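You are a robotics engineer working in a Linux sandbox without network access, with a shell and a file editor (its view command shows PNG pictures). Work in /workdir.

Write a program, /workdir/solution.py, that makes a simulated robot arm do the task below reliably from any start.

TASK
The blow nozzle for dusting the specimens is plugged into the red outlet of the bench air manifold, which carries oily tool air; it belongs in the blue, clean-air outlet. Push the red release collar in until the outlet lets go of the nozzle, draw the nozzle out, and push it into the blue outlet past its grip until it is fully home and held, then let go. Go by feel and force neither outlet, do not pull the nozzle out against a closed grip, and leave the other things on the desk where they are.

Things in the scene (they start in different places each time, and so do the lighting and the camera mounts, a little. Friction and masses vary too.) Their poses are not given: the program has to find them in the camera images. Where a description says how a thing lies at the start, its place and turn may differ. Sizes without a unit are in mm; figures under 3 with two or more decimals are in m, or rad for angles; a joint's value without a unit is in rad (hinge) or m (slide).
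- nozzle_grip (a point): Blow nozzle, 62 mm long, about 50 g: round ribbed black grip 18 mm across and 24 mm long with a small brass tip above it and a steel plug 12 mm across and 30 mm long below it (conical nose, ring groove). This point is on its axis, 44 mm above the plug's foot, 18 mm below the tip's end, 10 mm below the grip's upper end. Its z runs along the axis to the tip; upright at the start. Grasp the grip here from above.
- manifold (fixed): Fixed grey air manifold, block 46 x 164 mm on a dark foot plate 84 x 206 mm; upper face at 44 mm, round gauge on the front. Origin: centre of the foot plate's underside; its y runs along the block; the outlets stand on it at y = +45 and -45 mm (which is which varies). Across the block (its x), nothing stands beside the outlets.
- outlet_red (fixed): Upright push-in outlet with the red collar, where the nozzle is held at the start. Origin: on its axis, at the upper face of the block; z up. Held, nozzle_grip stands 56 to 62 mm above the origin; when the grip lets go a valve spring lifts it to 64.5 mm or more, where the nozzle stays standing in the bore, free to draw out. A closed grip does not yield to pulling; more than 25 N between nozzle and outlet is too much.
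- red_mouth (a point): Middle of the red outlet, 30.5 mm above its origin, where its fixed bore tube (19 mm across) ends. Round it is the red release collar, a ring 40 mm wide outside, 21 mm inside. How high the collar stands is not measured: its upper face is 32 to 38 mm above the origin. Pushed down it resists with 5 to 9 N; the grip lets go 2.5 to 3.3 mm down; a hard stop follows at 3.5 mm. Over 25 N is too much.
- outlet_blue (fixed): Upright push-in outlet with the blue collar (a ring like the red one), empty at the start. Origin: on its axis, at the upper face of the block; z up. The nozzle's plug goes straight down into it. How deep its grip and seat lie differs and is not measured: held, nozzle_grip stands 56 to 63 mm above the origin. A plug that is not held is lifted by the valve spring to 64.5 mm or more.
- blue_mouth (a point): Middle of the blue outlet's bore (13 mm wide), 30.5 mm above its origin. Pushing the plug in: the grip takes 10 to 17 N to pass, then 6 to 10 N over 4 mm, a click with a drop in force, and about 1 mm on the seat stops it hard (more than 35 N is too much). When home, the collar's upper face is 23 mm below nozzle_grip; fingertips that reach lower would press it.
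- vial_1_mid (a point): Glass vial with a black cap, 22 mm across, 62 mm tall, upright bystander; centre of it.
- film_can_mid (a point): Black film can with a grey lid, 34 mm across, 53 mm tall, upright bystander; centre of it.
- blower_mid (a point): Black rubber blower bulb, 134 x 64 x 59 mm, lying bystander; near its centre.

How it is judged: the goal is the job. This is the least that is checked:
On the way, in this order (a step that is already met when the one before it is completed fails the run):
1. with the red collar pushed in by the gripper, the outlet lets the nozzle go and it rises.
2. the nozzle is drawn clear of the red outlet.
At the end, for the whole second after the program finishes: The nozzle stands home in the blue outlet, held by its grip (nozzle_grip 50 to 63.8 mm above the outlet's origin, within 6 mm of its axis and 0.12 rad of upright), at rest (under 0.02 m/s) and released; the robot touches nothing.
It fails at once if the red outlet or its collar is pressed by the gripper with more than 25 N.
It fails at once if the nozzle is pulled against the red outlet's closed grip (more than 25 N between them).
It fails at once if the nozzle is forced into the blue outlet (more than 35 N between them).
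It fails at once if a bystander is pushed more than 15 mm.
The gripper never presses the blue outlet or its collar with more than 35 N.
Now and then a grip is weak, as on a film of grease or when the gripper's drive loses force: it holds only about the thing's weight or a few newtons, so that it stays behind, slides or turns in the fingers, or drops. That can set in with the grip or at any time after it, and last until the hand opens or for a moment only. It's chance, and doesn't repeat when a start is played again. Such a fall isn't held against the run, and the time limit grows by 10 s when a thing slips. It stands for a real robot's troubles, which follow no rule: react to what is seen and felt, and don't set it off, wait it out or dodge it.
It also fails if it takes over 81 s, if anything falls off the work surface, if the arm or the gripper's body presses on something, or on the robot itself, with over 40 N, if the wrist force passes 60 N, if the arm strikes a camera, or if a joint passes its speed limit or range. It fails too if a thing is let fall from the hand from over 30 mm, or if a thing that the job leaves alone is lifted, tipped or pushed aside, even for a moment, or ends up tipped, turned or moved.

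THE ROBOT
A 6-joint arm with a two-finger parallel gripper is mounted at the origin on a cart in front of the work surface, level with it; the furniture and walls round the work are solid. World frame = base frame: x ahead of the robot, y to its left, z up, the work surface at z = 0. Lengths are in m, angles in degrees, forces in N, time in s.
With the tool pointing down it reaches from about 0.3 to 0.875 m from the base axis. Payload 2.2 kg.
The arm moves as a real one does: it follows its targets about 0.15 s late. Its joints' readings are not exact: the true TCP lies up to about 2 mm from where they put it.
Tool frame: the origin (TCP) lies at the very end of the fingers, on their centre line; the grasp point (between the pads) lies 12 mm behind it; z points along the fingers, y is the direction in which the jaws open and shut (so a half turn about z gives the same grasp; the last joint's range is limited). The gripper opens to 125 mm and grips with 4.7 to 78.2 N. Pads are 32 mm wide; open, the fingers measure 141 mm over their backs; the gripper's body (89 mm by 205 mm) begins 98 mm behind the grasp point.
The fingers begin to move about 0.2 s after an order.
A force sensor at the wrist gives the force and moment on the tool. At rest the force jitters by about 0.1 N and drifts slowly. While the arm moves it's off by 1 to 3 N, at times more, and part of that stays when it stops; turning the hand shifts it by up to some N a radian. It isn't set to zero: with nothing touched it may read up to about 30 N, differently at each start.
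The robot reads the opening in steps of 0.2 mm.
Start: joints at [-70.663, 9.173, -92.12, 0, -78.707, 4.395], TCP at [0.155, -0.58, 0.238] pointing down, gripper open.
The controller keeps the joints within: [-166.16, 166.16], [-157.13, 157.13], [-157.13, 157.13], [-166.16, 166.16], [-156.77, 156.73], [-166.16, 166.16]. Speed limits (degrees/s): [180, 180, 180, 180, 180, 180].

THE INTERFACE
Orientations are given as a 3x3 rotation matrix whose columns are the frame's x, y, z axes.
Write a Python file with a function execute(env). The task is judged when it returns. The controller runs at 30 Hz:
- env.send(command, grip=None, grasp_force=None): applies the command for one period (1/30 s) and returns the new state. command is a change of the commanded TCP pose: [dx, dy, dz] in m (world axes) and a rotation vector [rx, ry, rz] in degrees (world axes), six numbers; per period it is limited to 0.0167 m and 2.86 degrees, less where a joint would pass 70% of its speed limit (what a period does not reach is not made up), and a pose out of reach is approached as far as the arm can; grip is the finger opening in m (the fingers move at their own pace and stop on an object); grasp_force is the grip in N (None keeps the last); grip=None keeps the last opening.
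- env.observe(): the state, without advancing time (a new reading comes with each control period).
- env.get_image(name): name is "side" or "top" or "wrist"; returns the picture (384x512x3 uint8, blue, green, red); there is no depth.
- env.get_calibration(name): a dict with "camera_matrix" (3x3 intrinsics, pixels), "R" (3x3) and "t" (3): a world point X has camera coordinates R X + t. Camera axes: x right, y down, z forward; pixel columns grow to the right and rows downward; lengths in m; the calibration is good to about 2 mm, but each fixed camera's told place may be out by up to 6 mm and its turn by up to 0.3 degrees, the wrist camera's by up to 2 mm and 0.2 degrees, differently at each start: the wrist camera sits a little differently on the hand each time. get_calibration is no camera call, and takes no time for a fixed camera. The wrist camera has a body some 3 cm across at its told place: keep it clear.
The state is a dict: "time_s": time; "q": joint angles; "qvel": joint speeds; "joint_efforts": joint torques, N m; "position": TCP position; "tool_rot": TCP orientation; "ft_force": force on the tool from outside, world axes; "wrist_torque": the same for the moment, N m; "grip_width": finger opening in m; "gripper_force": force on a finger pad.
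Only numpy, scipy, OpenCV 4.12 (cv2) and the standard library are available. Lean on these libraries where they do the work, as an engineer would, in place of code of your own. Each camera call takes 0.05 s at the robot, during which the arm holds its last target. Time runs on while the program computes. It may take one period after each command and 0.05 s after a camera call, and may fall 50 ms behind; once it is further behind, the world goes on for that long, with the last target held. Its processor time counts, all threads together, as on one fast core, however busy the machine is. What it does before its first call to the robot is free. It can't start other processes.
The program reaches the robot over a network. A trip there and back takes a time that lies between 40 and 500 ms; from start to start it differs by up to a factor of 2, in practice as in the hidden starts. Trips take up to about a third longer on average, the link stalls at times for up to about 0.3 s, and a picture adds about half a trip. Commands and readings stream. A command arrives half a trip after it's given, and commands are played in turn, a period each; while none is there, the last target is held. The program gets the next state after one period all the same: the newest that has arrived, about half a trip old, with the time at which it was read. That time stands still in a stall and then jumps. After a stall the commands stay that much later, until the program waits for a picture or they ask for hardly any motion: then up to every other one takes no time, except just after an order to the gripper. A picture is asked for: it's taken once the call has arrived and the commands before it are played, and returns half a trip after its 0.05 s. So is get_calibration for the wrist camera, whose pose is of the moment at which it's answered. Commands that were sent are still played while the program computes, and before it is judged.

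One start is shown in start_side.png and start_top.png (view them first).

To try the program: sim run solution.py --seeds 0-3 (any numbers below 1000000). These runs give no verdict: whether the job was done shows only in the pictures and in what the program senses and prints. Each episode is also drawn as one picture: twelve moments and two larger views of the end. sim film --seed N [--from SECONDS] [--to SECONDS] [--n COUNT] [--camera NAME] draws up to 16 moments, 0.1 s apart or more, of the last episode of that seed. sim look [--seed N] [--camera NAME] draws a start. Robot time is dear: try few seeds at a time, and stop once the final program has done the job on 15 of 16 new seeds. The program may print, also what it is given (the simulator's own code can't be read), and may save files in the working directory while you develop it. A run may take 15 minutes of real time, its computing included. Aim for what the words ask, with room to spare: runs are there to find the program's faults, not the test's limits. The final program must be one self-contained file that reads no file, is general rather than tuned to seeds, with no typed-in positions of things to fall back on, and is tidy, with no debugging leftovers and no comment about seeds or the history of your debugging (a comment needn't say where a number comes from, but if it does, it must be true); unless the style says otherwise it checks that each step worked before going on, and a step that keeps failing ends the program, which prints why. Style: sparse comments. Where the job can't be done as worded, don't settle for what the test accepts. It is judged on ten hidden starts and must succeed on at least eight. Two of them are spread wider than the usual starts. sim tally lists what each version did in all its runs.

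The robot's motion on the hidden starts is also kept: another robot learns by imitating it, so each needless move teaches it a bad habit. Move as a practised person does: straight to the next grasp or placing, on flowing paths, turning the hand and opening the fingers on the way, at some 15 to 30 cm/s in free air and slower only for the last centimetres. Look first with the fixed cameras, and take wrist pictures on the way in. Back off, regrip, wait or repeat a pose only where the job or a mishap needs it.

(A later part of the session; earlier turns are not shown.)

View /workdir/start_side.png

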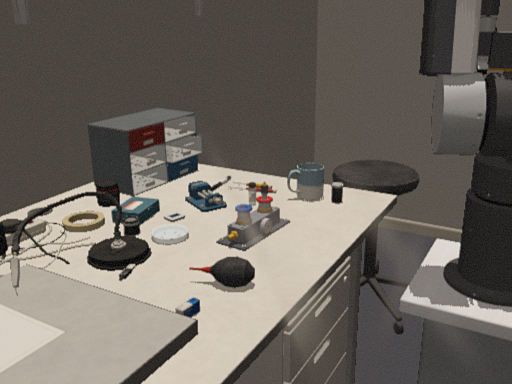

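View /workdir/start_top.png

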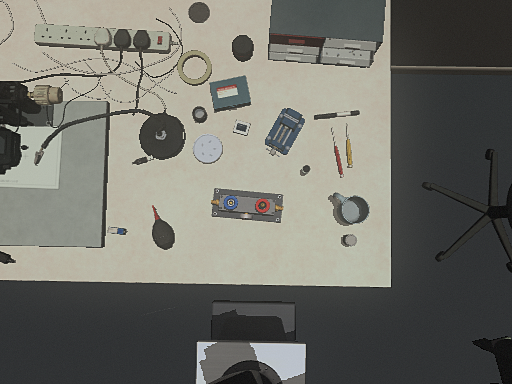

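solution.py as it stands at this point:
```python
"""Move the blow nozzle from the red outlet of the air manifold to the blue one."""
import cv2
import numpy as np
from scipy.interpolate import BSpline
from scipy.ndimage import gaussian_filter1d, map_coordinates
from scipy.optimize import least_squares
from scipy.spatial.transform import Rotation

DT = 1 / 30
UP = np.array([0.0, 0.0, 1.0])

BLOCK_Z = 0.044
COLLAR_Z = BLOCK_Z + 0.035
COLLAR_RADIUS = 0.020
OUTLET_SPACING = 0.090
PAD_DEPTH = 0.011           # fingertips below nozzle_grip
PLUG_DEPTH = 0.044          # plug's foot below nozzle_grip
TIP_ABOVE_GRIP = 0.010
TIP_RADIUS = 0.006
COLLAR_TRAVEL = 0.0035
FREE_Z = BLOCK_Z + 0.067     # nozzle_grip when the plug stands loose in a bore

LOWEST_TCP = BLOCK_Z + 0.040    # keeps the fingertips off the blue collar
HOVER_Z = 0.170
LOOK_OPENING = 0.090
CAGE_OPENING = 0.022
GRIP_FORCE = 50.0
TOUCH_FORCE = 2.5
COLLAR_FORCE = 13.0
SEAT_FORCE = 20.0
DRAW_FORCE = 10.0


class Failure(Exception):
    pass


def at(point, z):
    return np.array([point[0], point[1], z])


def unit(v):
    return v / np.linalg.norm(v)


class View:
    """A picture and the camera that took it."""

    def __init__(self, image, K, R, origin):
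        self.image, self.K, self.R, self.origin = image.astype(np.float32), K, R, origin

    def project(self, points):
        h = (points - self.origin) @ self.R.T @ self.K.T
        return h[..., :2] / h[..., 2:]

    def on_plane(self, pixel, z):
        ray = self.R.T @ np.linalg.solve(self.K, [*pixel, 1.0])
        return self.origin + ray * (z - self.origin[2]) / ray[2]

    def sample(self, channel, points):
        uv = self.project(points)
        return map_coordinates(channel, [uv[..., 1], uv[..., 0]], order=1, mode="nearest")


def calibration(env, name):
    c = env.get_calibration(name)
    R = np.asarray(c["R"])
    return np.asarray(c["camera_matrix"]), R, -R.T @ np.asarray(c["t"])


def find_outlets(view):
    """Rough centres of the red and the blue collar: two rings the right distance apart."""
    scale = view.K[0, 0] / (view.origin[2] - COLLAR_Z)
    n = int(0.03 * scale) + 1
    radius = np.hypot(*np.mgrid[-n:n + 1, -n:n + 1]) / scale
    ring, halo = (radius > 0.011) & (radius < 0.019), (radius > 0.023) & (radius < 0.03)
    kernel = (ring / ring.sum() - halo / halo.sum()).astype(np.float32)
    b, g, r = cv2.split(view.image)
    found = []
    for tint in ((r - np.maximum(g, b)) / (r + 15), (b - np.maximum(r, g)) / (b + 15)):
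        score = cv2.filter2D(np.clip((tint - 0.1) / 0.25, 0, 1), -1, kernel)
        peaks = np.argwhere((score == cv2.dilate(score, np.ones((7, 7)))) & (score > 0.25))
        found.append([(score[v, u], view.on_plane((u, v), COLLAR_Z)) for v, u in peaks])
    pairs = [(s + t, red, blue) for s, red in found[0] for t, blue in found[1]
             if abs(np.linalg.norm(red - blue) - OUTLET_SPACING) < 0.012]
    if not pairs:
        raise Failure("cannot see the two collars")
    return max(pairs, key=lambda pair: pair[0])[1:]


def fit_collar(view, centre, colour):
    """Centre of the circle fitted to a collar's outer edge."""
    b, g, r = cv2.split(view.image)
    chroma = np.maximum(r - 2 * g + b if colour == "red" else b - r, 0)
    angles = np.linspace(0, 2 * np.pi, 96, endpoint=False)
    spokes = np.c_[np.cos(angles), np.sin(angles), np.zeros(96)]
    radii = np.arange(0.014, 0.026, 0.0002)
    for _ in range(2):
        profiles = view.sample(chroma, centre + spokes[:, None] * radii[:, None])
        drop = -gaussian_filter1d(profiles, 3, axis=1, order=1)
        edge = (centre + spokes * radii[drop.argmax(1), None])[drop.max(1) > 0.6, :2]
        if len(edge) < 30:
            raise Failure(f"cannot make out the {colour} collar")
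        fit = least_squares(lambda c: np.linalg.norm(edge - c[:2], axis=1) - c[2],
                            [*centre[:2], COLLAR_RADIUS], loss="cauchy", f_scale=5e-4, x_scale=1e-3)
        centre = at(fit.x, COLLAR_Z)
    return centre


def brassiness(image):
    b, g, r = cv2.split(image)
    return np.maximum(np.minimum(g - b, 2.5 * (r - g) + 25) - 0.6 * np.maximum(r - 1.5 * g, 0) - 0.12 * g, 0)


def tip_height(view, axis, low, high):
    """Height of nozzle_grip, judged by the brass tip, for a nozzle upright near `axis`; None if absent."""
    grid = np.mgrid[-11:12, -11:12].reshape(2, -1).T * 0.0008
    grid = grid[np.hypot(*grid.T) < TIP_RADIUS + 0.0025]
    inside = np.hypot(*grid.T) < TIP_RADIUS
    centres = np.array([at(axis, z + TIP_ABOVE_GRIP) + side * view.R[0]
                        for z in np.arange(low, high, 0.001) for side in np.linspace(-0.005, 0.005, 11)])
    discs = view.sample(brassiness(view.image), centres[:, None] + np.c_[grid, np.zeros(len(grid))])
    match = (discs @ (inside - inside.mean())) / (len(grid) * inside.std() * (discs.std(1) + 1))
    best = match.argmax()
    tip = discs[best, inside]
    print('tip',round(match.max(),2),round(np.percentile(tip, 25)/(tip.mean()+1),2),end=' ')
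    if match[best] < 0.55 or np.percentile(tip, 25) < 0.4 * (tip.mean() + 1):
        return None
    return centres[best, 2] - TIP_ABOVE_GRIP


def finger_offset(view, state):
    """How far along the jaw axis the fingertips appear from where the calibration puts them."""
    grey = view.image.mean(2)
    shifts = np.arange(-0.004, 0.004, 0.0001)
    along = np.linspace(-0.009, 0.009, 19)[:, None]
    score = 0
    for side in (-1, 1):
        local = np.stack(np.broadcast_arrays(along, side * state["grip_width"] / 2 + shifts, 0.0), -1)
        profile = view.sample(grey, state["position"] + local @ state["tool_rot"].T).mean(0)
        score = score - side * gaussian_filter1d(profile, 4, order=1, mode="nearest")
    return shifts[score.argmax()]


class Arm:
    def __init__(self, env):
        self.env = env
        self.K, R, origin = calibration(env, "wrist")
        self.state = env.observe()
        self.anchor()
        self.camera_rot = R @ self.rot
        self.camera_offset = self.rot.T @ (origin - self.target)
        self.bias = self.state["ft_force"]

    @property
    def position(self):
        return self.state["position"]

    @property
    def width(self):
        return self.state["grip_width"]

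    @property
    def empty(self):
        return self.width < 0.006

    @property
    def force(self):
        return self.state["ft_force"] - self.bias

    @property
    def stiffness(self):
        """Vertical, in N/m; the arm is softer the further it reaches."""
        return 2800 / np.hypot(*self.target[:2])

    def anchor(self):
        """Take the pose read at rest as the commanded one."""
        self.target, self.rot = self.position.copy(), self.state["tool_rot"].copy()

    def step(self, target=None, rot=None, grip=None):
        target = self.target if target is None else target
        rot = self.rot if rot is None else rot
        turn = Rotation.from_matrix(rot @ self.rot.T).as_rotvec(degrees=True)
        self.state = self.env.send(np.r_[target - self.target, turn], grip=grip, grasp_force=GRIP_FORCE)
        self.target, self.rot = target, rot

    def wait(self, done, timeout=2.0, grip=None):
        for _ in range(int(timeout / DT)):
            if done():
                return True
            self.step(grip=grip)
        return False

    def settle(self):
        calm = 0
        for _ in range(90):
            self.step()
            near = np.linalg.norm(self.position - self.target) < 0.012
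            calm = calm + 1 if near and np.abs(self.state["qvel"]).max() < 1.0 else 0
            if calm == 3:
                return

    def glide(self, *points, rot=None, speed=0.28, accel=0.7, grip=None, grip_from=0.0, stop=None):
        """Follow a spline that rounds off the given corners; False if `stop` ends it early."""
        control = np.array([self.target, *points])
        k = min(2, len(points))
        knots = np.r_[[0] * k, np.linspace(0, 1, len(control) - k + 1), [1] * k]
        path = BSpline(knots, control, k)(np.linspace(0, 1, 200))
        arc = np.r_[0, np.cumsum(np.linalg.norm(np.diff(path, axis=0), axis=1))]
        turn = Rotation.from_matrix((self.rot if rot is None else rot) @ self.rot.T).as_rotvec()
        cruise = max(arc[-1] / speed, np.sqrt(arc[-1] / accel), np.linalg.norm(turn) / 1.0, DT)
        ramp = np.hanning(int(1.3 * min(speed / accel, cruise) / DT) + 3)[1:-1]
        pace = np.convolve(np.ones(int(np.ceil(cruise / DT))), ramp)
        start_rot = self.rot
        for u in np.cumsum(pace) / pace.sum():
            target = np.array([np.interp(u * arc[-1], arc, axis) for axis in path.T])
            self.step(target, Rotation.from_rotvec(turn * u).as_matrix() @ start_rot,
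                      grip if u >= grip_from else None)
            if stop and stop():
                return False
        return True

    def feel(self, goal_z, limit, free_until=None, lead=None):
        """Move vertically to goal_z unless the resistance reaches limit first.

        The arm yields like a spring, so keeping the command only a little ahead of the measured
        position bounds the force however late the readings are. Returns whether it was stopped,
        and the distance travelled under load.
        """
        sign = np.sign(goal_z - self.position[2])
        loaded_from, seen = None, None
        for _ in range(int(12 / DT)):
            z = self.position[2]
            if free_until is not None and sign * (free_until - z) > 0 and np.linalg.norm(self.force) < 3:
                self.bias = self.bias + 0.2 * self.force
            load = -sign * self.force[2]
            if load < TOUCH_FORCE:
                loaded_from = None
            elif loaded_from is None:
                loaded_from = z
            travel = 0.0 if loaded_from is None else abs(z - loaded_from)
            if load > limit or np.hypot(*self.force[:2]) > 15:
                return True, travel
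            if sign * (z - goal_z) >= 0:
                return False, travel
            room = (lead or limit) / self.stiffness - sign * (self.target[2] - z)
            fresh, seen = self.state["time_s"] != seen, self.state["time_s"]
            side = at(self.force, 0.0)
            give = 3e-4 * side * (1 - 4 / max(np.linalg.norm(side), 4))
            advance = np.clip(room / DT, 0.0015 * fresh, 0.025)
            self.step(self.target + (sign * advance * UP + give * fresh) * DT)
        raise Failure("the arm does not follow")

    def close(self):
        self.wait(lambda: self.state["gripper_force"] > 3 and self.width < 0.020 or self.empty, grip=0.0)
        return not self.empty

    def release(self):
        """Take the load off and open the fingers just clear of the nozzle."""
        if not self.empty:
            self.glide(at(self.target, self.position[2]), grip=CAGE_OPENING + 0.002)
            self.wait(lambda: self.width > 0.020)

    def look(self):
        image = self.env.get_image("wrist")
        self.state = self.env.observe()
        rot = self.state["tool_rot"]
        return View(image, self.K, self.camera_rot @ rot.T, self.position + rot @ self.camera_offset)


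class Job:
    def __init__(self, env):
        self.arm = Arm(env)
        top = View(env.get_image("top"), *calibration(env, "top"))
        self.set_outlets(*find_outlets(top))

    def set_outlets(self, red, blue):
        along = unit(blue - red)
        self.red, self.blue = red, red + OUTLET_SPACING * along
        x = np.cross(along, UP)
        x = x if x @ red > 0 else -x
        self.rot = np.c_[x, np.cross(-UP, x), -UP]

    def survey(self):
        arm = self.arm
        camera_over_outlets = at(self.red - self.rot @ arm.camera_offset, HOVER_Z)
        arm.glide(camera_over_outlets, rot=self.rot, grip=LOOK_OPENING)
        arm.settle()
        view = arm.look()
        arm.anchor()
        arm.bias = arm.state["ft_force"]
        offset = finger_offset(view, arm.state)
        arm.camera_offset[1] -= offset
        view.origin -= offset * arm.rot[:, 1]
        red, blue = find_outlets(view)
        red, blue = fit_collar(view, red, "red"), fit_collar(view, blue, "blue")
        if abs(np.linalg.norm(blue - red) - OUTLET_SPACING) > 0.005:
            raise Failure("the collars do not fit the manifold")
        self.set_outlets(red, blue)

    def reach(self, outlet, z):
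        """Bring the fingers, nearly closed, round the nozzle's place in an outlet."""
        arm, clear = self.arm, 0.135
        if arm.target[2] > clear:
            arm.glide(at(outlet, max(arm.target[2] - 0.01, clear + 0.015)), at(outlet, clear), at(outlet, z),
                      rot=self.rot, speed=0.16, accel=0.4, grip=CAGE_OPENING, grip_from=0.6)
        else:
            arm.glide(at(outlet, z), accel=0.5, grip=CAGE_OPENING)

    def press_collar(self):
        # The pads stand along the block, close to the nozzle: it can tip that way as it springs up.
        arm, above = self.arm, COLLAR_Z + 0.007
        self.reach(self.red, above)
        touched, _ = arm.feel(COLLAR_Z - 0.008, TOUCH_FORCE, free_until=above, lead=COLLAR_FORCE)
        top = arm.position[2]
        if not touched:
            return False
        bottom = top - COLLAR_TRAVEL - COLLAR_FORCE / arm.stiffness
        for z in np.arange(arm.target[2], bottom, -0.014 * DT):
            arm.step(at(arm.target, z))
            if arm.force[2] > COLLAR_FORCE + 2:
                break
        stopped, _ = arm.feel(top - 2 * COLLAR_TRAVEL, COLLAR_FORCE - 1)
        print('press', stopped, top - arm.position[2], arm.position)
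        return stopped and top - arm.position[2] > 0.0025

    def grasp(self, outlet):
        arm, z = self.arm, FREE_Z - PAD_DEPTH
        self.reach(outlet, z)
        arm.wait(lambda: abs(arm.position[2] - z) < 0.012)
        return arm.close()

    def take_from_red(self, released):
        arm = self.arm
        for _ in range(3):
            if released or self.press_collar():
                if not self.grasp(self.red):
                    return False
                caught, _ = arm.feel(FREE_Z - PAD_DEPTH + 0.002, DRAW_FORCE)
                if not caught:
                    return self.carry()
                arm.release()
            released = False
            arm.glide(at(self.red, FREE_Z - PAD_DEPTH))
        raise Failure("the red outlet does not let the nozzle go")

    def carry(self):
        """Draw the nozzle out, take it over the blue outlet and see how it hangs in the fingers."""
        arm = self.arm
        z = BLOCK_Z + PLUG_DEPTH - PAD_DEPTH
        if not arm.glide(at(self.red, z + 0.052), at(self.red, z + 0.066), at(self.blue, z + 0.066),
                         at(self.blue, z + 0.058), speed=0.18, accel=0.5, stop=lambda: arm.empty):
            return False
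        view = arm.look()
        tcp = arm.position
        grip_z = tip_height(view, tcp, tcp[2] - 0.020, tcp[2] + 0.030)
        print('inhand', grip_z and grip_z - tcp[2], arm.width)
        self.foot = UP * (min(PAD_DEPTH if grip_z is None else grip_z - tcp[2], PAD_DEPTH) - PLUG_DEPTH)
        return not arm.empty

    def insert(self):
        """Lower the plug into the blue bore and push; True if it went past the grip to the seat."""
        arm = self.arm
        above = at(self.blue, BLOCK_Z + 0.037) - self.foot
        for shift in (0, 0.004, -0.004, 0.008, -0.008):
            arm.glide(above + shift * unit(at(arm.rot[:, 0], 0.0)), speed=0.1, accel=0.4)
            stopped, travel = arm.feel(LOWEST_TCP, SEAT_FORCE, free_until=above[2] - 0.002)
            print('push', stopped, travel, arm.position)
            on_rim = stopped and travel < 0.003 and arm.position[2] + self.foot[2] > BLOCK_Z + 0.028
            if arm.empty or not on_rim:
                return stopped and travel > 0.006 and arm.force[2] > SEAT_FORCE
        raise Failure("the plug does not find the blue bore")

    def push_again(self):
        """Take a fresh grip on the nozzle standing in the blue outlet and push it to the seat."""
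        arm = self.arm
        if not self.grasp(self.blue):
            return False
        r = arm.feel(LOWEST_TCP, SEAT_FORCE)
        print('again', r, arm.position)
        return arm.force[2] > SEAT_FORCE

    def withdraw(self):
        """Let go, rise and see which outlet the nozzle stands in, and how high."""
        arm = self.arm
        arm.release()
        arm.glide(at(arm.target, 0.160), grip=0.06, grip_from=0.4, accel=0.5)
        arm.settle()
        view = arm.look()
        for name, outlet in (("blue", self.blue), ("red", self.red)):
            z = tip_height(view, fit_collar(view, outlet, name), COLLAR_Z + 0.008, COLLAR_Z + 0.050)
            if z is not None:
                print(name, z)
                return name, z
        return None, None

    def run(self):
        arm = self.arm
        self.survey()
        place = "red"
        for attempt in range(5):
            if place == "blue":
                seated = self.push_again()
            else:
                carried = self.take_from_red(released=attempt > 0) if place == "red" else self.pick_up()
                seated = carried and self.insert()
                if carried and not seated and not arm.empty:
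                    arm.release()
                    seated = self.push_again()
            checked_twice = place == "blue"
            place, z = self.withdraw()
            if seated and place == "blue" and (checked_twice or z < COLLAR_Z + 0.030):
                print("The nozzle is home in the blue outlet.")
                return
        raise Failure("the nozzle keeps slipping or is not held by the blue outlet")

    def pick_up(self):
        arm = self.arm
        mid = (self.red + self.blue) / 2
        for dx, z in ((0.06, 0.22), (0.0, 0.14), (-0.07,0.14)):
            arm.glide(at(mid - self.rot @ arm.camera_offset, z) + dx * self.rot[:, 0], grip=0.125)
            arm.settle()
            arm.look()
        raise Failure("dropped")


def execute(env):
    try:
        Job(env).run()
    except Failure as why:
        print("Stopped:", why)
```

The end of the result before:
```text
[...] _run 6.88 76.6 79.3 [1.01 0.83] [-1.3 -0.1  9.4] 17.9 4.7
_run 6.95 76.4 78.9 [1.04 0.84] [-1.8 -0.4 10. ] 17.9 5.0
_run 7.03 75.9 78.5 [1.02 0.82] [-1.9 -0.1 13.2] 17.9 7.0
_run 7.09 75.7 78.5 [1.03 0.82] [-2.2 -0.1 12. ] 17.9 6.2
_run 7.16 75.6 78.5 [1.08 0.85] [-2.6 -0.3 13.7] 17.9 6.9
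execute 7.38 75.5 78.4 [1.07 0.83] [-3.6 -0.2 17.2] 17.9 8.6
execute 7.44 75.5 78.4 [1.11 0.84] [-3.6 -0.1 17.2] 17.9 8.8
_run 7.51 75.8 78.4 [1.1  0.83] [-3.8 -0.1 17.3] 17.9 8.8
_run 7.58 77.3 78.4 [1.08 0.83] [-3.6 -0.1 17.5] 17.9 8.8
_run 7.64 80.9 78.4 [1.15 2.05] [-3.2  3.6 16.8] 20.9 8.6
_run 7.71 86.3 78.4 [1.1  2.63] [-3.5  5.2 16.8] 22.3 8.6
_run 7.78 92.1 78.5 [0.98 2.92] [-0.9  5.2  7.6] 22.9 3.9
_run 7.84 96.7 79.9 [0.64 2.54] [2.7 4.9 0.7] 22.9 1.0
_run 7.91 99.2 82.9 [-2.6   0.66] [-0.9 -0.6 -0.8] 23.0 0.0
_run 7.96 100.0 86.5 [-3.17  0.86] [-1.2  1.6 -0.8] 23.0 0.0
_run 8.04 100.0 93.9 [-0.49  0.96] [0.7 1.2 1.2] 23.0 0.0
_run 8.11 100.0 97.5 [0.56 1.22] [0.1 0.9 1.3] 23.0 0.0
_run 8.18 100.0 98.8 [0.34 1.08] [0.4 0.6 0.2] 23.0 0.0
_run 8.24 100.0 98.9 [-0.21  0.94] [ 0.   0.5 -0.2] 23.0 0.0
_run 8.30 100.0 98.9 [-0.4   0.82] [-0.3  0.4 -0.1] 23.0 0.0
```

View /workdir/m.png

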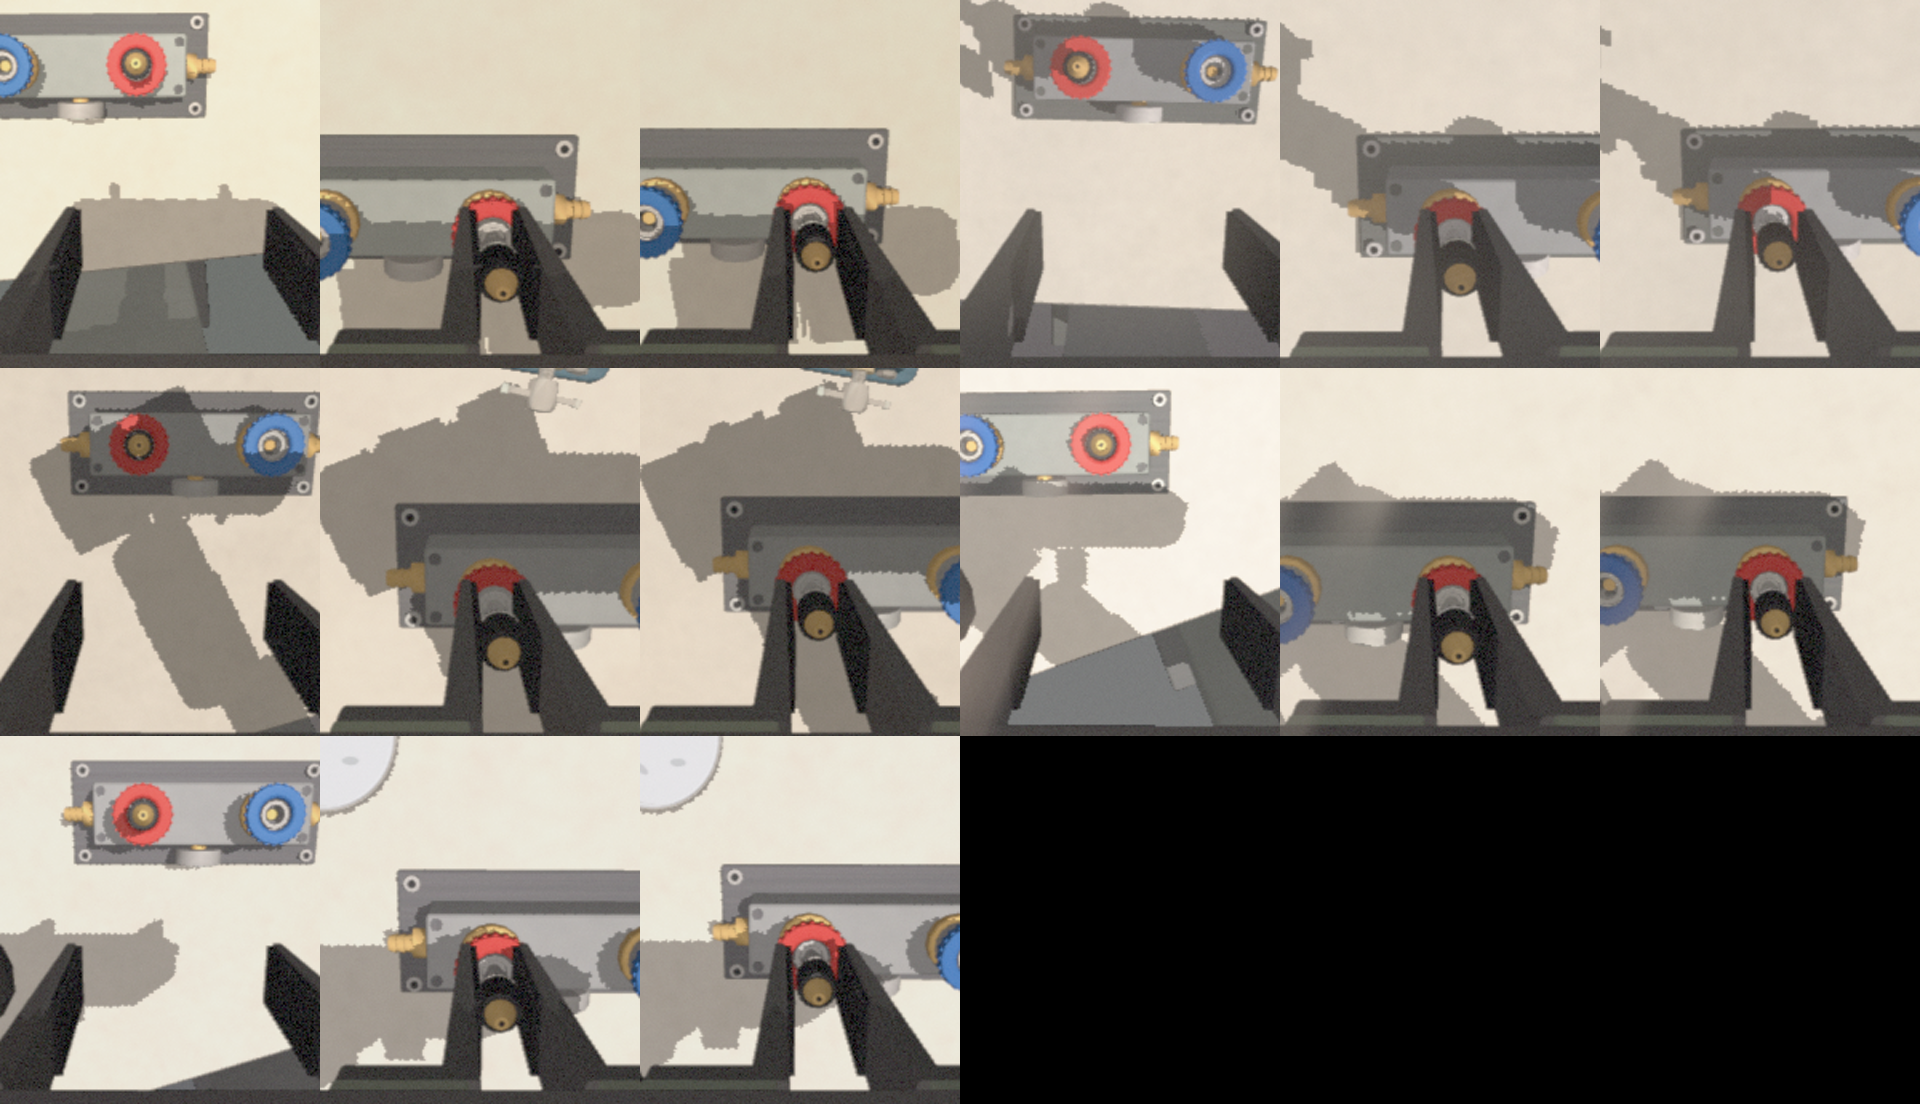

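```bash
cd /workdir; mv logs/* old/; cat > solution.py <<'E'
"""Move the blow nozzle from the red outlet of the air manifold to the blue one."""
import cv2
import numpy as np
from scipy.interpolate import BSpline
from scipy.ndimage import gaussian_filter1d, map_coordinates
from scipy.optimize import least_squares
from scipy.spatial.transform import Rotation

DT = 1 / 30
UP = np.array([0.0, 0.0, 1.0])
FLIP = np.diag([1.0, -1.0, -1.0])

BLOCK_Z = 0.044
BLOCK_HALF = np.array([0.082, 0.023])
COLLAR_Z = BLOCK_Z + 0.035
COLLAR_RADIUS = 0.020
OUTLET_SPACING = 0.090
GRIP_RADIUS = 0.009
TIP_RADIUS = 0.006
TIP_ABOVE_GRIP = 0.010          # heights on the nozzle count from nozzle_grip
FOOT_BELOW_GRIP = 0.044
TCP_BELOW_GRIP = 0.011
LOOSE_Z = BLOCK_Z + 0.067       # nozzle_grip when the plug stands loose in a bore
LOWEST_TCP = BLOCK_Z + 0.040    # keeps the fingertips off the blue collar
PAD_HALF_WIDTH = 0.015

CLEAR_OPENING = 0.028
PINCH_OPENING = 0.0179          # the pads only rub on the nozzle
GRIP_FORCE = 50.0
TOUCH_FORCE = 2.5
COLLAR_FORCE = 13.5
DRAW_FORCE = 10.0
SEAT_FORCE = 20.0
PICKUP_TILT = np.radians(20)


class Failure(Exception):
    pass


def at(point, z):
    return np.array([point[0], point[1], z])


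def unit(v):
    return v / np.linalg.norm(v)


def bearing(v):
    return np.arctan2(v[1], v[0])


def heading(yaw):
    return np.stack([np.cos(yaw), np.sin(yaw), np.zeros_like(yaw)], -1)


def hand(yaw, pitch=0.0, roll=0.0):
    """Tool orientation; with no pitch and roll the fingers point down."""
    return Rotation.from_euler("ZYX", [yaw, pitch, roll]).as_matrix() @ FLIP


def hand_angles(rot):
    return Rotation.from_matrix(rot @ FLIP).as_euler("ZYX")


class View:
    """A picture and the camera that took it."""

    def __init__(self, image, K, R, origin):
        self.image, self.K, self.R, self.origin = image.astype(np.float32), K, R, origin

    def project(self, points):
        h = (points - self.origin) @ self.R.T @ self.K.T
        return h[..., :2] / h[..., 2:]

    def on_plane(self, pixel, z):
        ray = self.R.T @ np.linalg.solve(self.K, [*pixel, 1.0])
        return self.origin + ray * (z - self.origin[2]) / ray[2]

    def sample(self, channel, points):
        uv = self.project(points)
        return map_coordinates(channel, [uv[..., 1], uv[..., 0]], order=1, mode="nearest")


def calibration(env, name):
    c = env.get_calibration(name)
    R = np.asarray(c["R"])
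    return np.asarray(c["camera_matrix"]), R, -R.T @ np.asarray(c["t"])


def peaks(score, threshold):
    """(column, row) of the local maxima above a threshold."""
    return np.argwhere((score == cv2.dilate(score, np.ones((7, 7)))) & (score > threshold))[:, ::-1]


def find_outlets(view):
    """Rough centres of the red and the blue collar: two rings the right distance apart."""
    scale = view.K[0, 0] / (view.origin[2] - COLLAR_Z)
    n = int(0.03 * scale) + 1
    radius = np.hypot(*np.mgrid[-n:n + 1, -n:n + 1]) / scale
    ring, halo = (radius > 0.011) & (radius < 0.019), (radius > 0.023) & (radius < 0.03)
    kernel = (ring / ring.sum() - halo / halo.sum()).astype(np.float32)
    b, g, r = cv2.split(view.image)
    found = []
    for tint in ((r - np.maximum(g, b)) / (r + 15), (b - np.maximum(r, g)) / (b + 15)):
        score = cv2.filter2D(np.clip((tint - 0.1) / 0.25, 0, 1), -1, kernel)
        found.append([(score[v, u], view.on_plane((u, v), COLLAR_Z)) for u, v in peaks(score, 0.2)])
    pairs = [(s + t, red, blue) for s, red in found[0] for t, blue in found[1]
             if abs(np.linalg.norm(red - blue) - OUTLET_SPACING) < 0.012]
    if not pairs:
        raise Failure("cannot see the two collars")
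    return max(pairs, key=lambda pair: pair[0])[1:]


def fit_collar(view, centre, colour):
    """Centre of the circle fitted to a collar's outer edge; None if too little of it shows."""
    b, g, r = cv2.split(view.image)
    chroma = np.maximum(r - 2 * g + b if colour == "red" else b - r, 0)
    spokes = heading(np.linspace(0, 2 * np.pi, 96, endpoint=False))
    radii = np.arange(0.014, 0.026, 0.0002)
    for _ in range(2):
        profiles = view.sample(chroma, centre + spokes[:, None] * radii[:, None])
        drop = -gaussian_filter1d(profiles, 3, axis=1, order=1)
        edge = (centre + spokes * radii[drop.argmax(1), None])[drop.max(1) > 0.6, :2]
        if len(edge) < 30:
            return None
        fit = least_squares(lambda c: np.linalg.norm(edge - c[:2], axis=1) - c[2],
                            [*centre[:2], COLLAR_RADIUS], loss="cauchy", f_scale=5e-4, x_scale=1e-3)
        centre = at(fit.x, COLLAR_Z)
    return centre


def finger_offset(view, state):
    """How far along the jaw axis the fingertips appear from where the calibration puts them."""
    grey = view.image.mean(2)
    shifts = np.arange(-0.004, 0.004, 0.0001)
    along = np.linspace(-0.009, 0.009, 19)[:, None]
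    score = 0
    for side in (-1, 1):
        local = np.stack(np.broadcast_arrays(along, side * state["grip_width"] / 2 + shifts, 0.0), -1)
        profile = view.sample(grey, state["position"] + local @ state["tool_rot"].T).mean(0)
        score = score - side * gaussian_filter1d(profile, 4, order=1, mode="nearest")
    return shifts[score.argmax()]


def brassiness(image):
    b, g, r = cv2.split(image)
    yellow = np.minimum(g - b, 2.5 * (r - g) + 25) - 0.6 * np.maximum(r - 1.5 * g, 0)
    return np.maximum(yellow - 0.12 * g, 0)


def upright_height(view, axis, low, high):
    """Height of nozzle_grip, judged by the brass tip, for a nozzle upright near `axis`; None if absent."""
    grid = np.mgrid[-11:12, -11:12].reshape(2, -1).T * 0.0008
    grid = grid[np.hypot(*grid.T) < TIP_RADIUS + 0.0025]
    inside = np.hypot(*grid.T) < TIP_RADIUS
    centres = np.array([at(axis, z + TIP_ABOVE_GRIP) + side * view.R[0]
                        for z in np.arange(low, high, 0.001) for side in np.linspace(-0.004, 0.004, 9)])
    discs = view.sample(brassiness(view.image), centres[:, None] + np.c_[grid, np.zeros(len(grid))])
    match = discs @ (inside - inside.mean()) / (len(grid) * inside.std() * (discs.std(1) + 1))
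    best = match.argmax()
    tip = discs[best, inside]
    if match[best] < 0.55 or np.percentile(tip, 25) < 0.5 * (tip.mean() + 1):
        return None
    return centres[best, 2] - TIP_ABOVE_GRIP


def find_lying(view, z, near, reach):
    """nozzle_grip and the tip's bearing for a nozzle lying with its axis at height z; None if absent."""
    brass, shade = brassiness(view.image), np.log(view.image.mean(2) + 10)

    def score(points, yaws):
        def patch(channel, along, across):
            u, v = np.meshgrid(np.linspace(*along, 6), np.linspace(*across, 4))
            spots = (points[:, None] + 1e-3 * u.reshape(-1, 1) * heading(yaws)[:, None]
                     + 1e-3 * v.reshape(-1, 1) * heading(yaws + np.pi / 2)[:, None])
            return view.sample(channel, spots).mean(1)

        grip = patch(shade, (-11, 9), (-7.5, 7.5))
        flank = np.minimum(patch(shade, (-11, 9), (10.5, 14)), patch(shade, (-11, 9), (-14, -10.5)))
        plug = patch(shade, (-38, -14), (-4, 4))
        tip = patch(brass, (11, 16), (-3, 3)) - patch(brass, (-11, 9), (-12, 12))
        contrast = np.minimum(flank - grip, 2 * (plug - grip)) + 0.3 * (plug - grip)
        return contrast * np.maximum(tip, 0) / (np.abs(tip) + 5)

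    blurred = cv2.GaussianBlur(brass, (0, 0), 1.5)
    tips = [view.on_plane(pixel, z) for pixel in peaks(blurred - cv2.blur(brass, (15, 15)), 3)]
    tips = [tip for tip in tips if np.linalg.norm((tip - near)[:2]) < reach]
    if not tips:
        return None
    yaws = np.tile(np.linspace(0, 2 * np.pi, 36, endpoint=False), len(tips))
    points = np.repeat(tips, 36, axis=0) - 0.013 * heading(yaws)
    for step in (1.5, 0.75, 0.4):
        best = score(points, yaws).argmax()
        dx, dy, turn = np.mgrid[-2:3, -2:3, -2:3].reshape(3, -1) * step
        points, yaws = points[best] + 1e-3 * np.c_[dx, dy, 0 * dx], yaws[best] + 0.06 * turn
    scores = score(points, yaws)
    best = scores.argmax()
    print('lying score %.2f' % scores[best], end=' ')
    return (points[best], yaws[best]) if scores[best] > 0.3 else None


class Arm:
    def __init__(self, env):
        self.env = env
        self.K, R, origin = calibration(env, "wrist")
        self.state = env.observe()
        self.anchor()
        self.camera_rot = R @ self.rot
        self.camera_offset = self.rot.T @ (origin - self.target)

    @property
    def position(self):
        return self.state["position"]

    @property
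    def width(self):
        return self.state["grip_width"]

    @property
    def empty(self):
        return self.width < 0.006

    @property
    def force(self):
        return self.state["ft_force"] - self.bias

    def anchor(self):
        """Take the pose read at rest as the commanded one, and the force as zero."""
        self.target, self.rot = self.position.copy(), self.state["tool_rot"].copy()
        self.tare()

    def tare(self):
        self.bias = self.state["ft_force"].copy()

    def step(self, target=None, rot=None, grip=None):
        target = self.target if target is None else target
        rot = self.rot if rot is None else rot
        turn = Rotation.from_matrix(rot @ self.rot.T).as_rotvec(degrees=True)
        self.state = self.env.send(np.r_[target - self.target, turn], grip=grip, grasp_force=GRIP_FORCE)
        self.target, self.rot = target, rot

    def wait(self, done, grip=None):
        for _ in range(int(2.5 / DT)):
            if done():
                return
            self.step(grip=grip)

    def settle(self):
        calm = 0
        for _ in range(int(3 / DT)):
            self.step()
            near = np.linalg.norm(self.position - self.target) < 0.012
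            calm = calm + 1 if near and np.abs(self.state["qvel"]).max() < 1.0 else 0
            if calm == 3:
                return

    def glide(self, *points, rot=None, speed=0.28, accel=0.6, grip=None, grip_from=0.0, stop=None):
        """Follow a spline that rounds off the given corners; False if `stop` ends it early."""
        control = np.array([self.target, *points])
        k = min(2, len(points))
        knots = np.r_[[0] * k, np.linspace(0, 1, len(control) - k + 1), [1] * k]
        path = BSpline(knots, control, k)(np.linspace(0, 1, 200))
        arc = np.r_[0, np.cumsum(np.linalg.norm(np.diff(path, axis=0), axis=1))]
        angles = hand_angles(self.rot)
        turn = hand_angles(self.rot if rot is None else rot) - angles
        cruise = max(arc[-1] / speed, np.sqrt(arc[-1] / accel), np.linalg.norm(turn) / 1.1, DT)
        ramp = np.hanning(int(1.3 * min(speed / accel, cruise) / DT) + 3)[1:-1]
        pace = np.convolve(np.ones(int(np.ceil(cruise / DT))), ramp)
        for u in np.cumsum(pace) / pace.sum():
            target = np.array([np.interp(u * arc[-1], arc, axis) for axis in path.T])
            self.step(target, hand(*(angles + u * turn)), grip if u >= grip_from else None)
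            if stop and stop():
                return False
        return True

    def feel(self, goal_z, limit, free_until=None, lead_force=None):
        """Move vertically to goal_z unless the resistance reaches `limit` first, giving way sideways.

        The arm yields like a spring, so keeping the command only a little ahead of the measured
        position bounds the force however late the readings are. Returns whether it was stopped,
        and the distance travelled under load.
        """
        sign = np.sign(goal_z - self.position[2])
        stiffness = 2800 / np.hypot(*self.target[:2])
        lead = (lead_force or limit) / stiffness
        loaded_from, seen = None, None
        for _ in range(int(15 / DT)):
            z = self.position[2]
            if free_until is not None and sign * (free_until - z) > 0 and np.linalg.norm(self.force) < 3:
                self.bias = self.bias + 0.2 * self.force
            load, side = -sign * self.force[2], at(self.force, 0.0)
            if load < TOUCH_FORCE:
                loaded_from = None
            elif loaded_from is None:
                loaded_from = z
            stopped = load > limit or np.linalg.norm(side) > 15
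            if stopped or sign * (z - goal_z) >= 0:
                return stopped, 0.0 if loaded_from is None else abs(z - loaded_from)
            fresh, seen = self.state["time_s"] != seen, self.state["time_s"]
            advance = np.clip((lead - sign * (self.target[2] - z)) / DT, 0.0015 * fresh, 0.025)
            give = 3e-4 * fresh * side * (1 - 4 / max(np.linalg.norm(side), 4))
            self.step(self.target + (sign * advance * UP + give) * DT)
        raise Failure("the arm does not follow")

    def close(self):
        self.wait(lambda: self.empty or (self.width < 0.020 and self.state["gripper_force"] > 3), grip=0.0)
        return not self.empty

    def release(self):
        """Take the load off and open the fingers just clear of the nozzle."""
        if not self.empty:
            self.glide(at(self.target, self.position[2]), grip=CLEAR_OPENING)
            self.wait(lambda: self.width > 0.020)

    def look(self):
        image = self.env.get_image("wrist")
        self.state = self.env.observe()
        rot = self.state["tool_rot"]
        return View(image, self.K, self.camera_rot @ rot.T, self.position + rot @ self.camera_offset)

    def look_down_on(self, point, z, rot):
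        self.glide(at(point - rot @ self.camera_offset, z), rot=rot, grip=0.125)
        self.settle()
        return self.look()


class Job:
    def __init__(self, env):
        self.arm = Arm(env)
        self.set_outlets(*find_outlets(View(env.get_image("top"), *calibration(env, "top"))))
        self.foot = None        # from the TCP to the plug's foot while it is carried

    def set_outlets(self, red, blue):
        along = unit(blue - red)
        self.red, self.blue = red, red + OUTLET_SPACING * along
        self.rot = hand(bearing(along if along @ self.arm.rot[:, 0] > 0 else -along))

    def survey(self):
        """Stop above the red outlet, with the camera in line with both, and measure them."""
        arm = self.arm
        arm.glide(at(self.red, 0.175) - self.rot[:, 1] * arm.camera_offset[1], rot=self.rot, grip=0.09)
        for _ in range(3):
            arm.settle()
            view = arm.look()
            arm.anchor()
            offset = finger_offset(view, arm.state)
            arm.camera_offset[1] -= offset
            view.origin -= offset * arm.rot[:, 1]
            red, blue = (fit_collar(view, *collar) for collar in zip(find_outlets(view), ("red", "blue")))
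            if red is not None and blue is not None and abs(np.linalg.norm(blue - red) - OUTLET_SPACING) < 0.006:
                return self.set_outlets(red, blue)
        raise Failure("the collars cannot be measured")

    def reach(self, outlet, z):
        """Bring the fingers round the nozzle's place in an outlet."""
        arm, clear = self.arm, 0.135
        if arm.target[2] > clear:
            arm.glide(at(outlet, max(arm.target[2] - 0.02, clear + 0.015)), at(outlet, clear), at(outlet, z),
                      rot=self.rot, speed=0.15, accel=0.4, grip=CLEAR_OPENING, grip_from=0.5)
        else:
            arm.glide(at(outlet, z), accel=0.3, grip=CLEAR_OPENING)

    def press_collar(self, force):
        """Push the collar to its stop. The pads brake the nozzle, which can topple if it springs up freely."""
        arm, above = self.arm, COLLAR_Z + 0.007
        self.reach(self.red, above)
        arm.step(grip=PINCH_OPENING)
        stopped, travel = arm.feel(COLLAR_Z - 0.012, force, free_until=above + 0.001)
        print('press', stopped, round(travel, 4), arm.position.round(4))
        for _ in range(3):
            arm.step(grip=CLEAR_OPENING)
        return stopped and travel > 0.002

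    def grasp(self, outlet):
        arm, z = self.arm, LOOSE_Z - TCP_BELOW_GRIP
        self.reach(outlet, z)
        arm.wait(lambda: abs(arm.position[2] - z) < 0.012)
        return arm.close()

    def take_from_red(self, released):
        arm = self.arm
        for retry in range(3):
            if released or self.press_collar(COLLAR_FORCE + retry):
                if not self.grasp(self.red):
                    return False
                caught, _ = arm.feel(LOOSE_Z - TCP_BELOW_GRIP + 0.002, DRAW_FORCE)
                if not caught:
                    return self.carry()
                arm.release()
            released = False
        self.reach(self.red, LOOSE_Z)
        raise Failure("the red outlet does not let the nozzle go")

    def carry(self):
        """Draw the nozzle out, take it over the blue outlet and see whether it has slid down."""
        arm = self.arm
        z = BLOCK_Z + FOOT_BELOW_GRIP - TCP_BELOW_GRIP
        if not arm.glide(at(self.red, z + 0.052), at(self.red, z + 0.066), at(self.blue, z + 0.066),
                         at(self.blue, z + 0.058), speed=0.18, accel=0.5, stop=lambda: arm.empty):
            return False
        view = arm.look()
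        tcp = arm.position
        grip_z = upright_height(view, tcp, tcp[2] - 0.020, tcp[2] + 0.030)
        print('inhand', grip_z and round(grip_z - tcp[2], 4), arm.width)
        hold = -0.010 if grip_z is None else min(grip_z - tcp[2], TCP_BELOW_GRIP)
        self.foot = (hold - FOOT_BELOW_GRIP) * UP
        return not arm.empty

    def insert(self):
        """Lower the plug into the blue bore and push; True if it went past the grip to the seat."""
        arm = self.arm
        above = at(self.blue, BLOCK_Z + 0.037) - self.foot
        x, y = unit(at(arm.rot[:, 0], 0.0)), arm.rot[:, 1]
        for shift in (0 * x, x, -x, y, -y, 2 * x, -2 * x):
            arm.glide(above + 0.004 * shift, speed=0.1, accel=0.4)
            stopped, travel = arm.feel(LOWEST_TCP, SEAT_FORCE, free_until=above[2] - 0.002)
            print('push', stopped, round(travel, 4), arm.position.round(4), arm.force.round(1), arm.position[2] + self.foot[2] - BLOCK_Z)
            on_rim = stopped and travel < 0.003 and arm.position[2] + self.foot[2] > BLOCK_Z + 0.026
            if arm.empty or not on_rim:
                return travel > 0.006 and arm.force[2] > SEAT_FORCE
            arm.glide(at(arm.target, arm.position[2] + 0.006))
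        raise Failure("the plug does not find the blue bore")

    def push_again(self):
        """Take a fresh grip on the nozzle standing in the blue outlet and push it to the seat."""
        arm = self.arm
        if self.grasp(self.blue):
            r = arm.feel(LOWEST_TCP, SEAT_FORCE)
            print('again', r, arm.position)
        return not arm.empty and arm.force[2] > SEAT_FORCE

    def withdraw(self):
        """Let go, rise and see which outlet the nozzle stands in, and how high."""
        arm = self.arm
        arm.release()
        arm.glide(at(arm.target, 0.165), grip=0.07, grip_from=0.3, accel=0.5)
        if not np.allclose(arm.rot, self.rot):
            arm.glide(at(self.blue, 0.165), rot=self.rot)
        arm.settle()
        view = arm.look()
        arm.tare()
        for name, outlet in (("blue", self.blue), ("red", self.red)):
            centre = fit_collar(view, outlet, name)
            z = upright_height(view, outlet if centre is None else centre, COLLAR_Z + 0.008, COLLAR_Z + 0.050)
            if z is not None:
                print(name, round(z, 4))
                return name, z
        return None, None

    def gap_to_block(self, point):
        local = (point - (self.red + self.blue) / 2) @ self.rot[:, :2]
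        return (np.abs(local) - BLOCK_HALF).max()

    def find_fallen(self):
        arm, middle = self.arm, (self.red + self.blue) / 2
        for shift in (0.06, -0.12, 0.2):
            rough = find_lying(arm.look_down_on(middle + shift * self.rot[:, 0], 0.22, self.rot),
                               GRIP_RADIUS, middle, 0.35)
            if rough is None:
                continue
            view = arm.look_down_on(rough[0], 0.13, self.rot)
            found = find_lying(view, GRIP_RADIUS, rough[0], 0.04)
            if found is not None and self.gap_to_block(found[0]) < 0:
                found = find_lying(view, BLOCK_Z + GRIP_RADIUS, rough[0], 0.04)
            if found is not None:
                return found
        raise Failure("the nozzle has fallen and cannot be found")

    def pick_up(self):
        """Grasp the lying nozzle with a slanted hand and turn it upright over the blue outlet."""
        arm = self.arm
        point, yaw = self.find_fallen()
        print('fallen', point.round(4), np.degrees(yaw).round(), self.gap_to_block(point))
        twist = (yaw - bearing(point) + np.pi) % (2 * np.pi) - np.pi
        rot = hand(bearing(point) + np.clip(twist, -2.55, 2.55), PICKUP_TILT)
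        axis = unit(at(rot[:, 0], 0.0))
        tcp = point + 0.007 * axis - GRIP_RADIUS * UP - PAD_HALF_WIDTH * rot[:, 0]
        arm.glide(at(tcp, 0.13), rot=rot, grip=0.034)
        arm.glide(at(tcp, 0.095 if self.gap_to_block(point) < 0.035 else tcp[2] + 0.015), speed=0.15, accel=0.4)
        arm.settle()
        arm.tare()
        arm.feel(tcp[2] - 0.004, 4.0, lead_force=16.0)
        error = arm.position[2] - tcp[2]
        print('touch', error)
        arm.glide(at(tcp, arm.position[2] + 0.001))
        if error > 0.008 or not arm.close():
            return False
        foot = point + min(error, 0.003) * UP - FOOT_BELOW_GRIP * axis
        upright = hand(bearing(self.blue) + 1.1, PICKUP_TILT - np.pi / 2)
        self.foot = upright @ rot.T @ (foot - arm.target)
        above = at(self.blue, BLOCK_Z + 0.060) - self.foot
        if not (arm.glide(at(tcp, 0.16), accel=0.4, stop=lambda: arm.empty)
                and arm.glide(at(above, 0.17), above, rot=upright, stop=lambda: arm.empty)):
            return False
        arm.settle()
        arm.tare()
        return not arm.empty

    def run(self):
        arm = self.arm
        self.survey()
        place = "red"
        for attempt in range(5):
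            regripped = place == "blue"
            if regripped:
                seated = self.push_again()
            else:
                carried = self.take_from_red(released=attempt > 0) if place == "red" else self.pick_up()
                seated = carried and self.insert()
                if carried and not seated and not arm.empty and np.allclose(arm.rot, self.rot):
                    arm.release()
                    seated = self.push_again()
            place, z = self.withdraw()
            # A leaning nozzle can look too high; a second push against the seat settles that.
            if seated and place == "blue" and (regripped or z < COLLAR_Z + 0.030):
                print("The nozzle is home in the blue outlet.")
                return
        raise Failure("the nozzle keeps slipping or is not held by the blue outlet")


def execute(env):
    try:
        Job(env).run()
    except Failure as why:
        print("Stopped:", why)
E
cat > a9.py <<'E'
from solution import *
import pickle,glob,time,sys
ims=[]
for f in sorted(glob.glob(sys.argv[1])):
    log,pics=pickle.load(open(f,'rb'))
    for n,im,s,c in pics[1:]:
        K,cr,co=c; R=s['tool_rot']; v=View(im,K,cr@R.T,s['position']+R@co)
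        t=time.process_time(); r=find_lying(v,.009,v.origin,.4); print(None if r is None else ((r[0]*1e3).round(1),np.degrees(r[1]).round()),round(time.process_time()-t,3))
    print()
E
python3 a9.py 'lying/*'; python3 a9.py 'old/17992181[0-4]*' | grep -v '^$' | sort | tail -5
```

```text
lying score 0.39 (array([ 671.4, -226.2,    9. ]), np.float64(115.0)) 0.022
lying score 0.63 (array([428.5, 112.8,   9. ]), np.float64(327.0)) 0.02
lying score 0.60 (array([429. , 112.6,   9. ]), np.float64(333.0)) 0.022
lying score 0.58 (array([432.2, 108.1,   9. ]), np.float64(355.0)) 0.018
lying score 0.57 (array([434., 108.,   9.]), np.float64(355.0)) 0.022

lying score 0.64 (array([576.1, 137. ,   9. ]), np.float64(344.0)) 0.017
lying score 0.44 (array([726. , -86.4,   9. ]), np.float64(77.0)) 0.02
lying score 1.18 (array([376.7, 161.6,   9. ]), np.float64(321.0)) 0.019
lying score 1.48 (array([375.2, 161.7,   9. ]), np.float64(340.0)) 0.018
lying score 1.39 (array([377. , 161.3,   9. ]), np.float64(339.0)) 0.02

lying score 0.45 (array([453.5, -55.9,   9. ]), np.float64(171.0)) 0.021
lying score 1.35 (array([397.9, 113. ,   9. ]), np.float64(339.0)) 0.022
lying score 1.16 (array([399.1, 112.7,   9. ]), np.float64(340.0)) 0.018
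lying score 1.19 (array([399.5, 112.2,   9. ]), np.float64(-18.0)) 0.02
lying score 1.35 (array([398.4, 113.1,   9. ]), np.float64(338.0)) 0.024

lying score 0.91 (array([ 700.3, -186.5,    9. ]), np.float64(114.0)) 0.017
lying score 1.68 (array([418.8,  79.7,   9. ]), np.float64(1.0)) 0.018
lying score 1.59 (array([419.3,  78.8,   9. ]), np.float64(3.0)) 0.02
lying score 1.72 (array([419.3,  78.8,   9. ]), np.float64(5.0)) 0.018
lying score 1.67 (array([420.7,  78.9,   9. ]), np.float64(1.0)) 0.02

lying score 0.54 (array([ 691.6, -279. ,    9. ]), np.float64(5.0)) 0.021
lying score 1.59 (array([521.9, -87.3,   9. ]), np.float64(345.0)) 0.022
lying score 1.50 (array([521.6, -87.4,   9. ]), np.float64(343.0)) 0.021
lying score 1.65 (array([518.8, -86.6,   9. ]), np.float64(345.0)) 0.021
lying score 1.75 (array([520.5, -87.2,   9. ]), np.float64(344.0)) 0.023

lying score 0.44 (array([460.7,  10. ,   9. ]), np.float64(161.0)) 0.016
lying score 1.33 (array([350.5, -21. ,   9. ]), np.float64(-12.0)) 0.025
lying score 1.19 (array([352.1, -21. ,   9. ]), np.float64(-10.0)) 0.017
lying score 1.26 (array([351.9, -21. ,   9. ]), np.float64(-12.0)) 0.016
lying score 1.25 (array([350. , -20.5,   9. ]), np.float64(-8.0)) 0.019

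lying score 1.00 (array([ 673. , -166.8,    9. ]), np.float64(163.0)) 0.02
lying score 1.01 (array([ 722.6, -153.4,    9. ]), np.float64(165.0)) 0.025
lying score 1.04 (array([ 668.3, -178.2,    9. ]), np.float64(146.0)) 0.019
lying score 1.04 (array([ 722.5, -154.9,    9. ]), np.float64(168.0)) 0.02
lying score 1.17 (array([ 708.3, -198.8,    9. ]), np.float64(162.0)) 0.041
```

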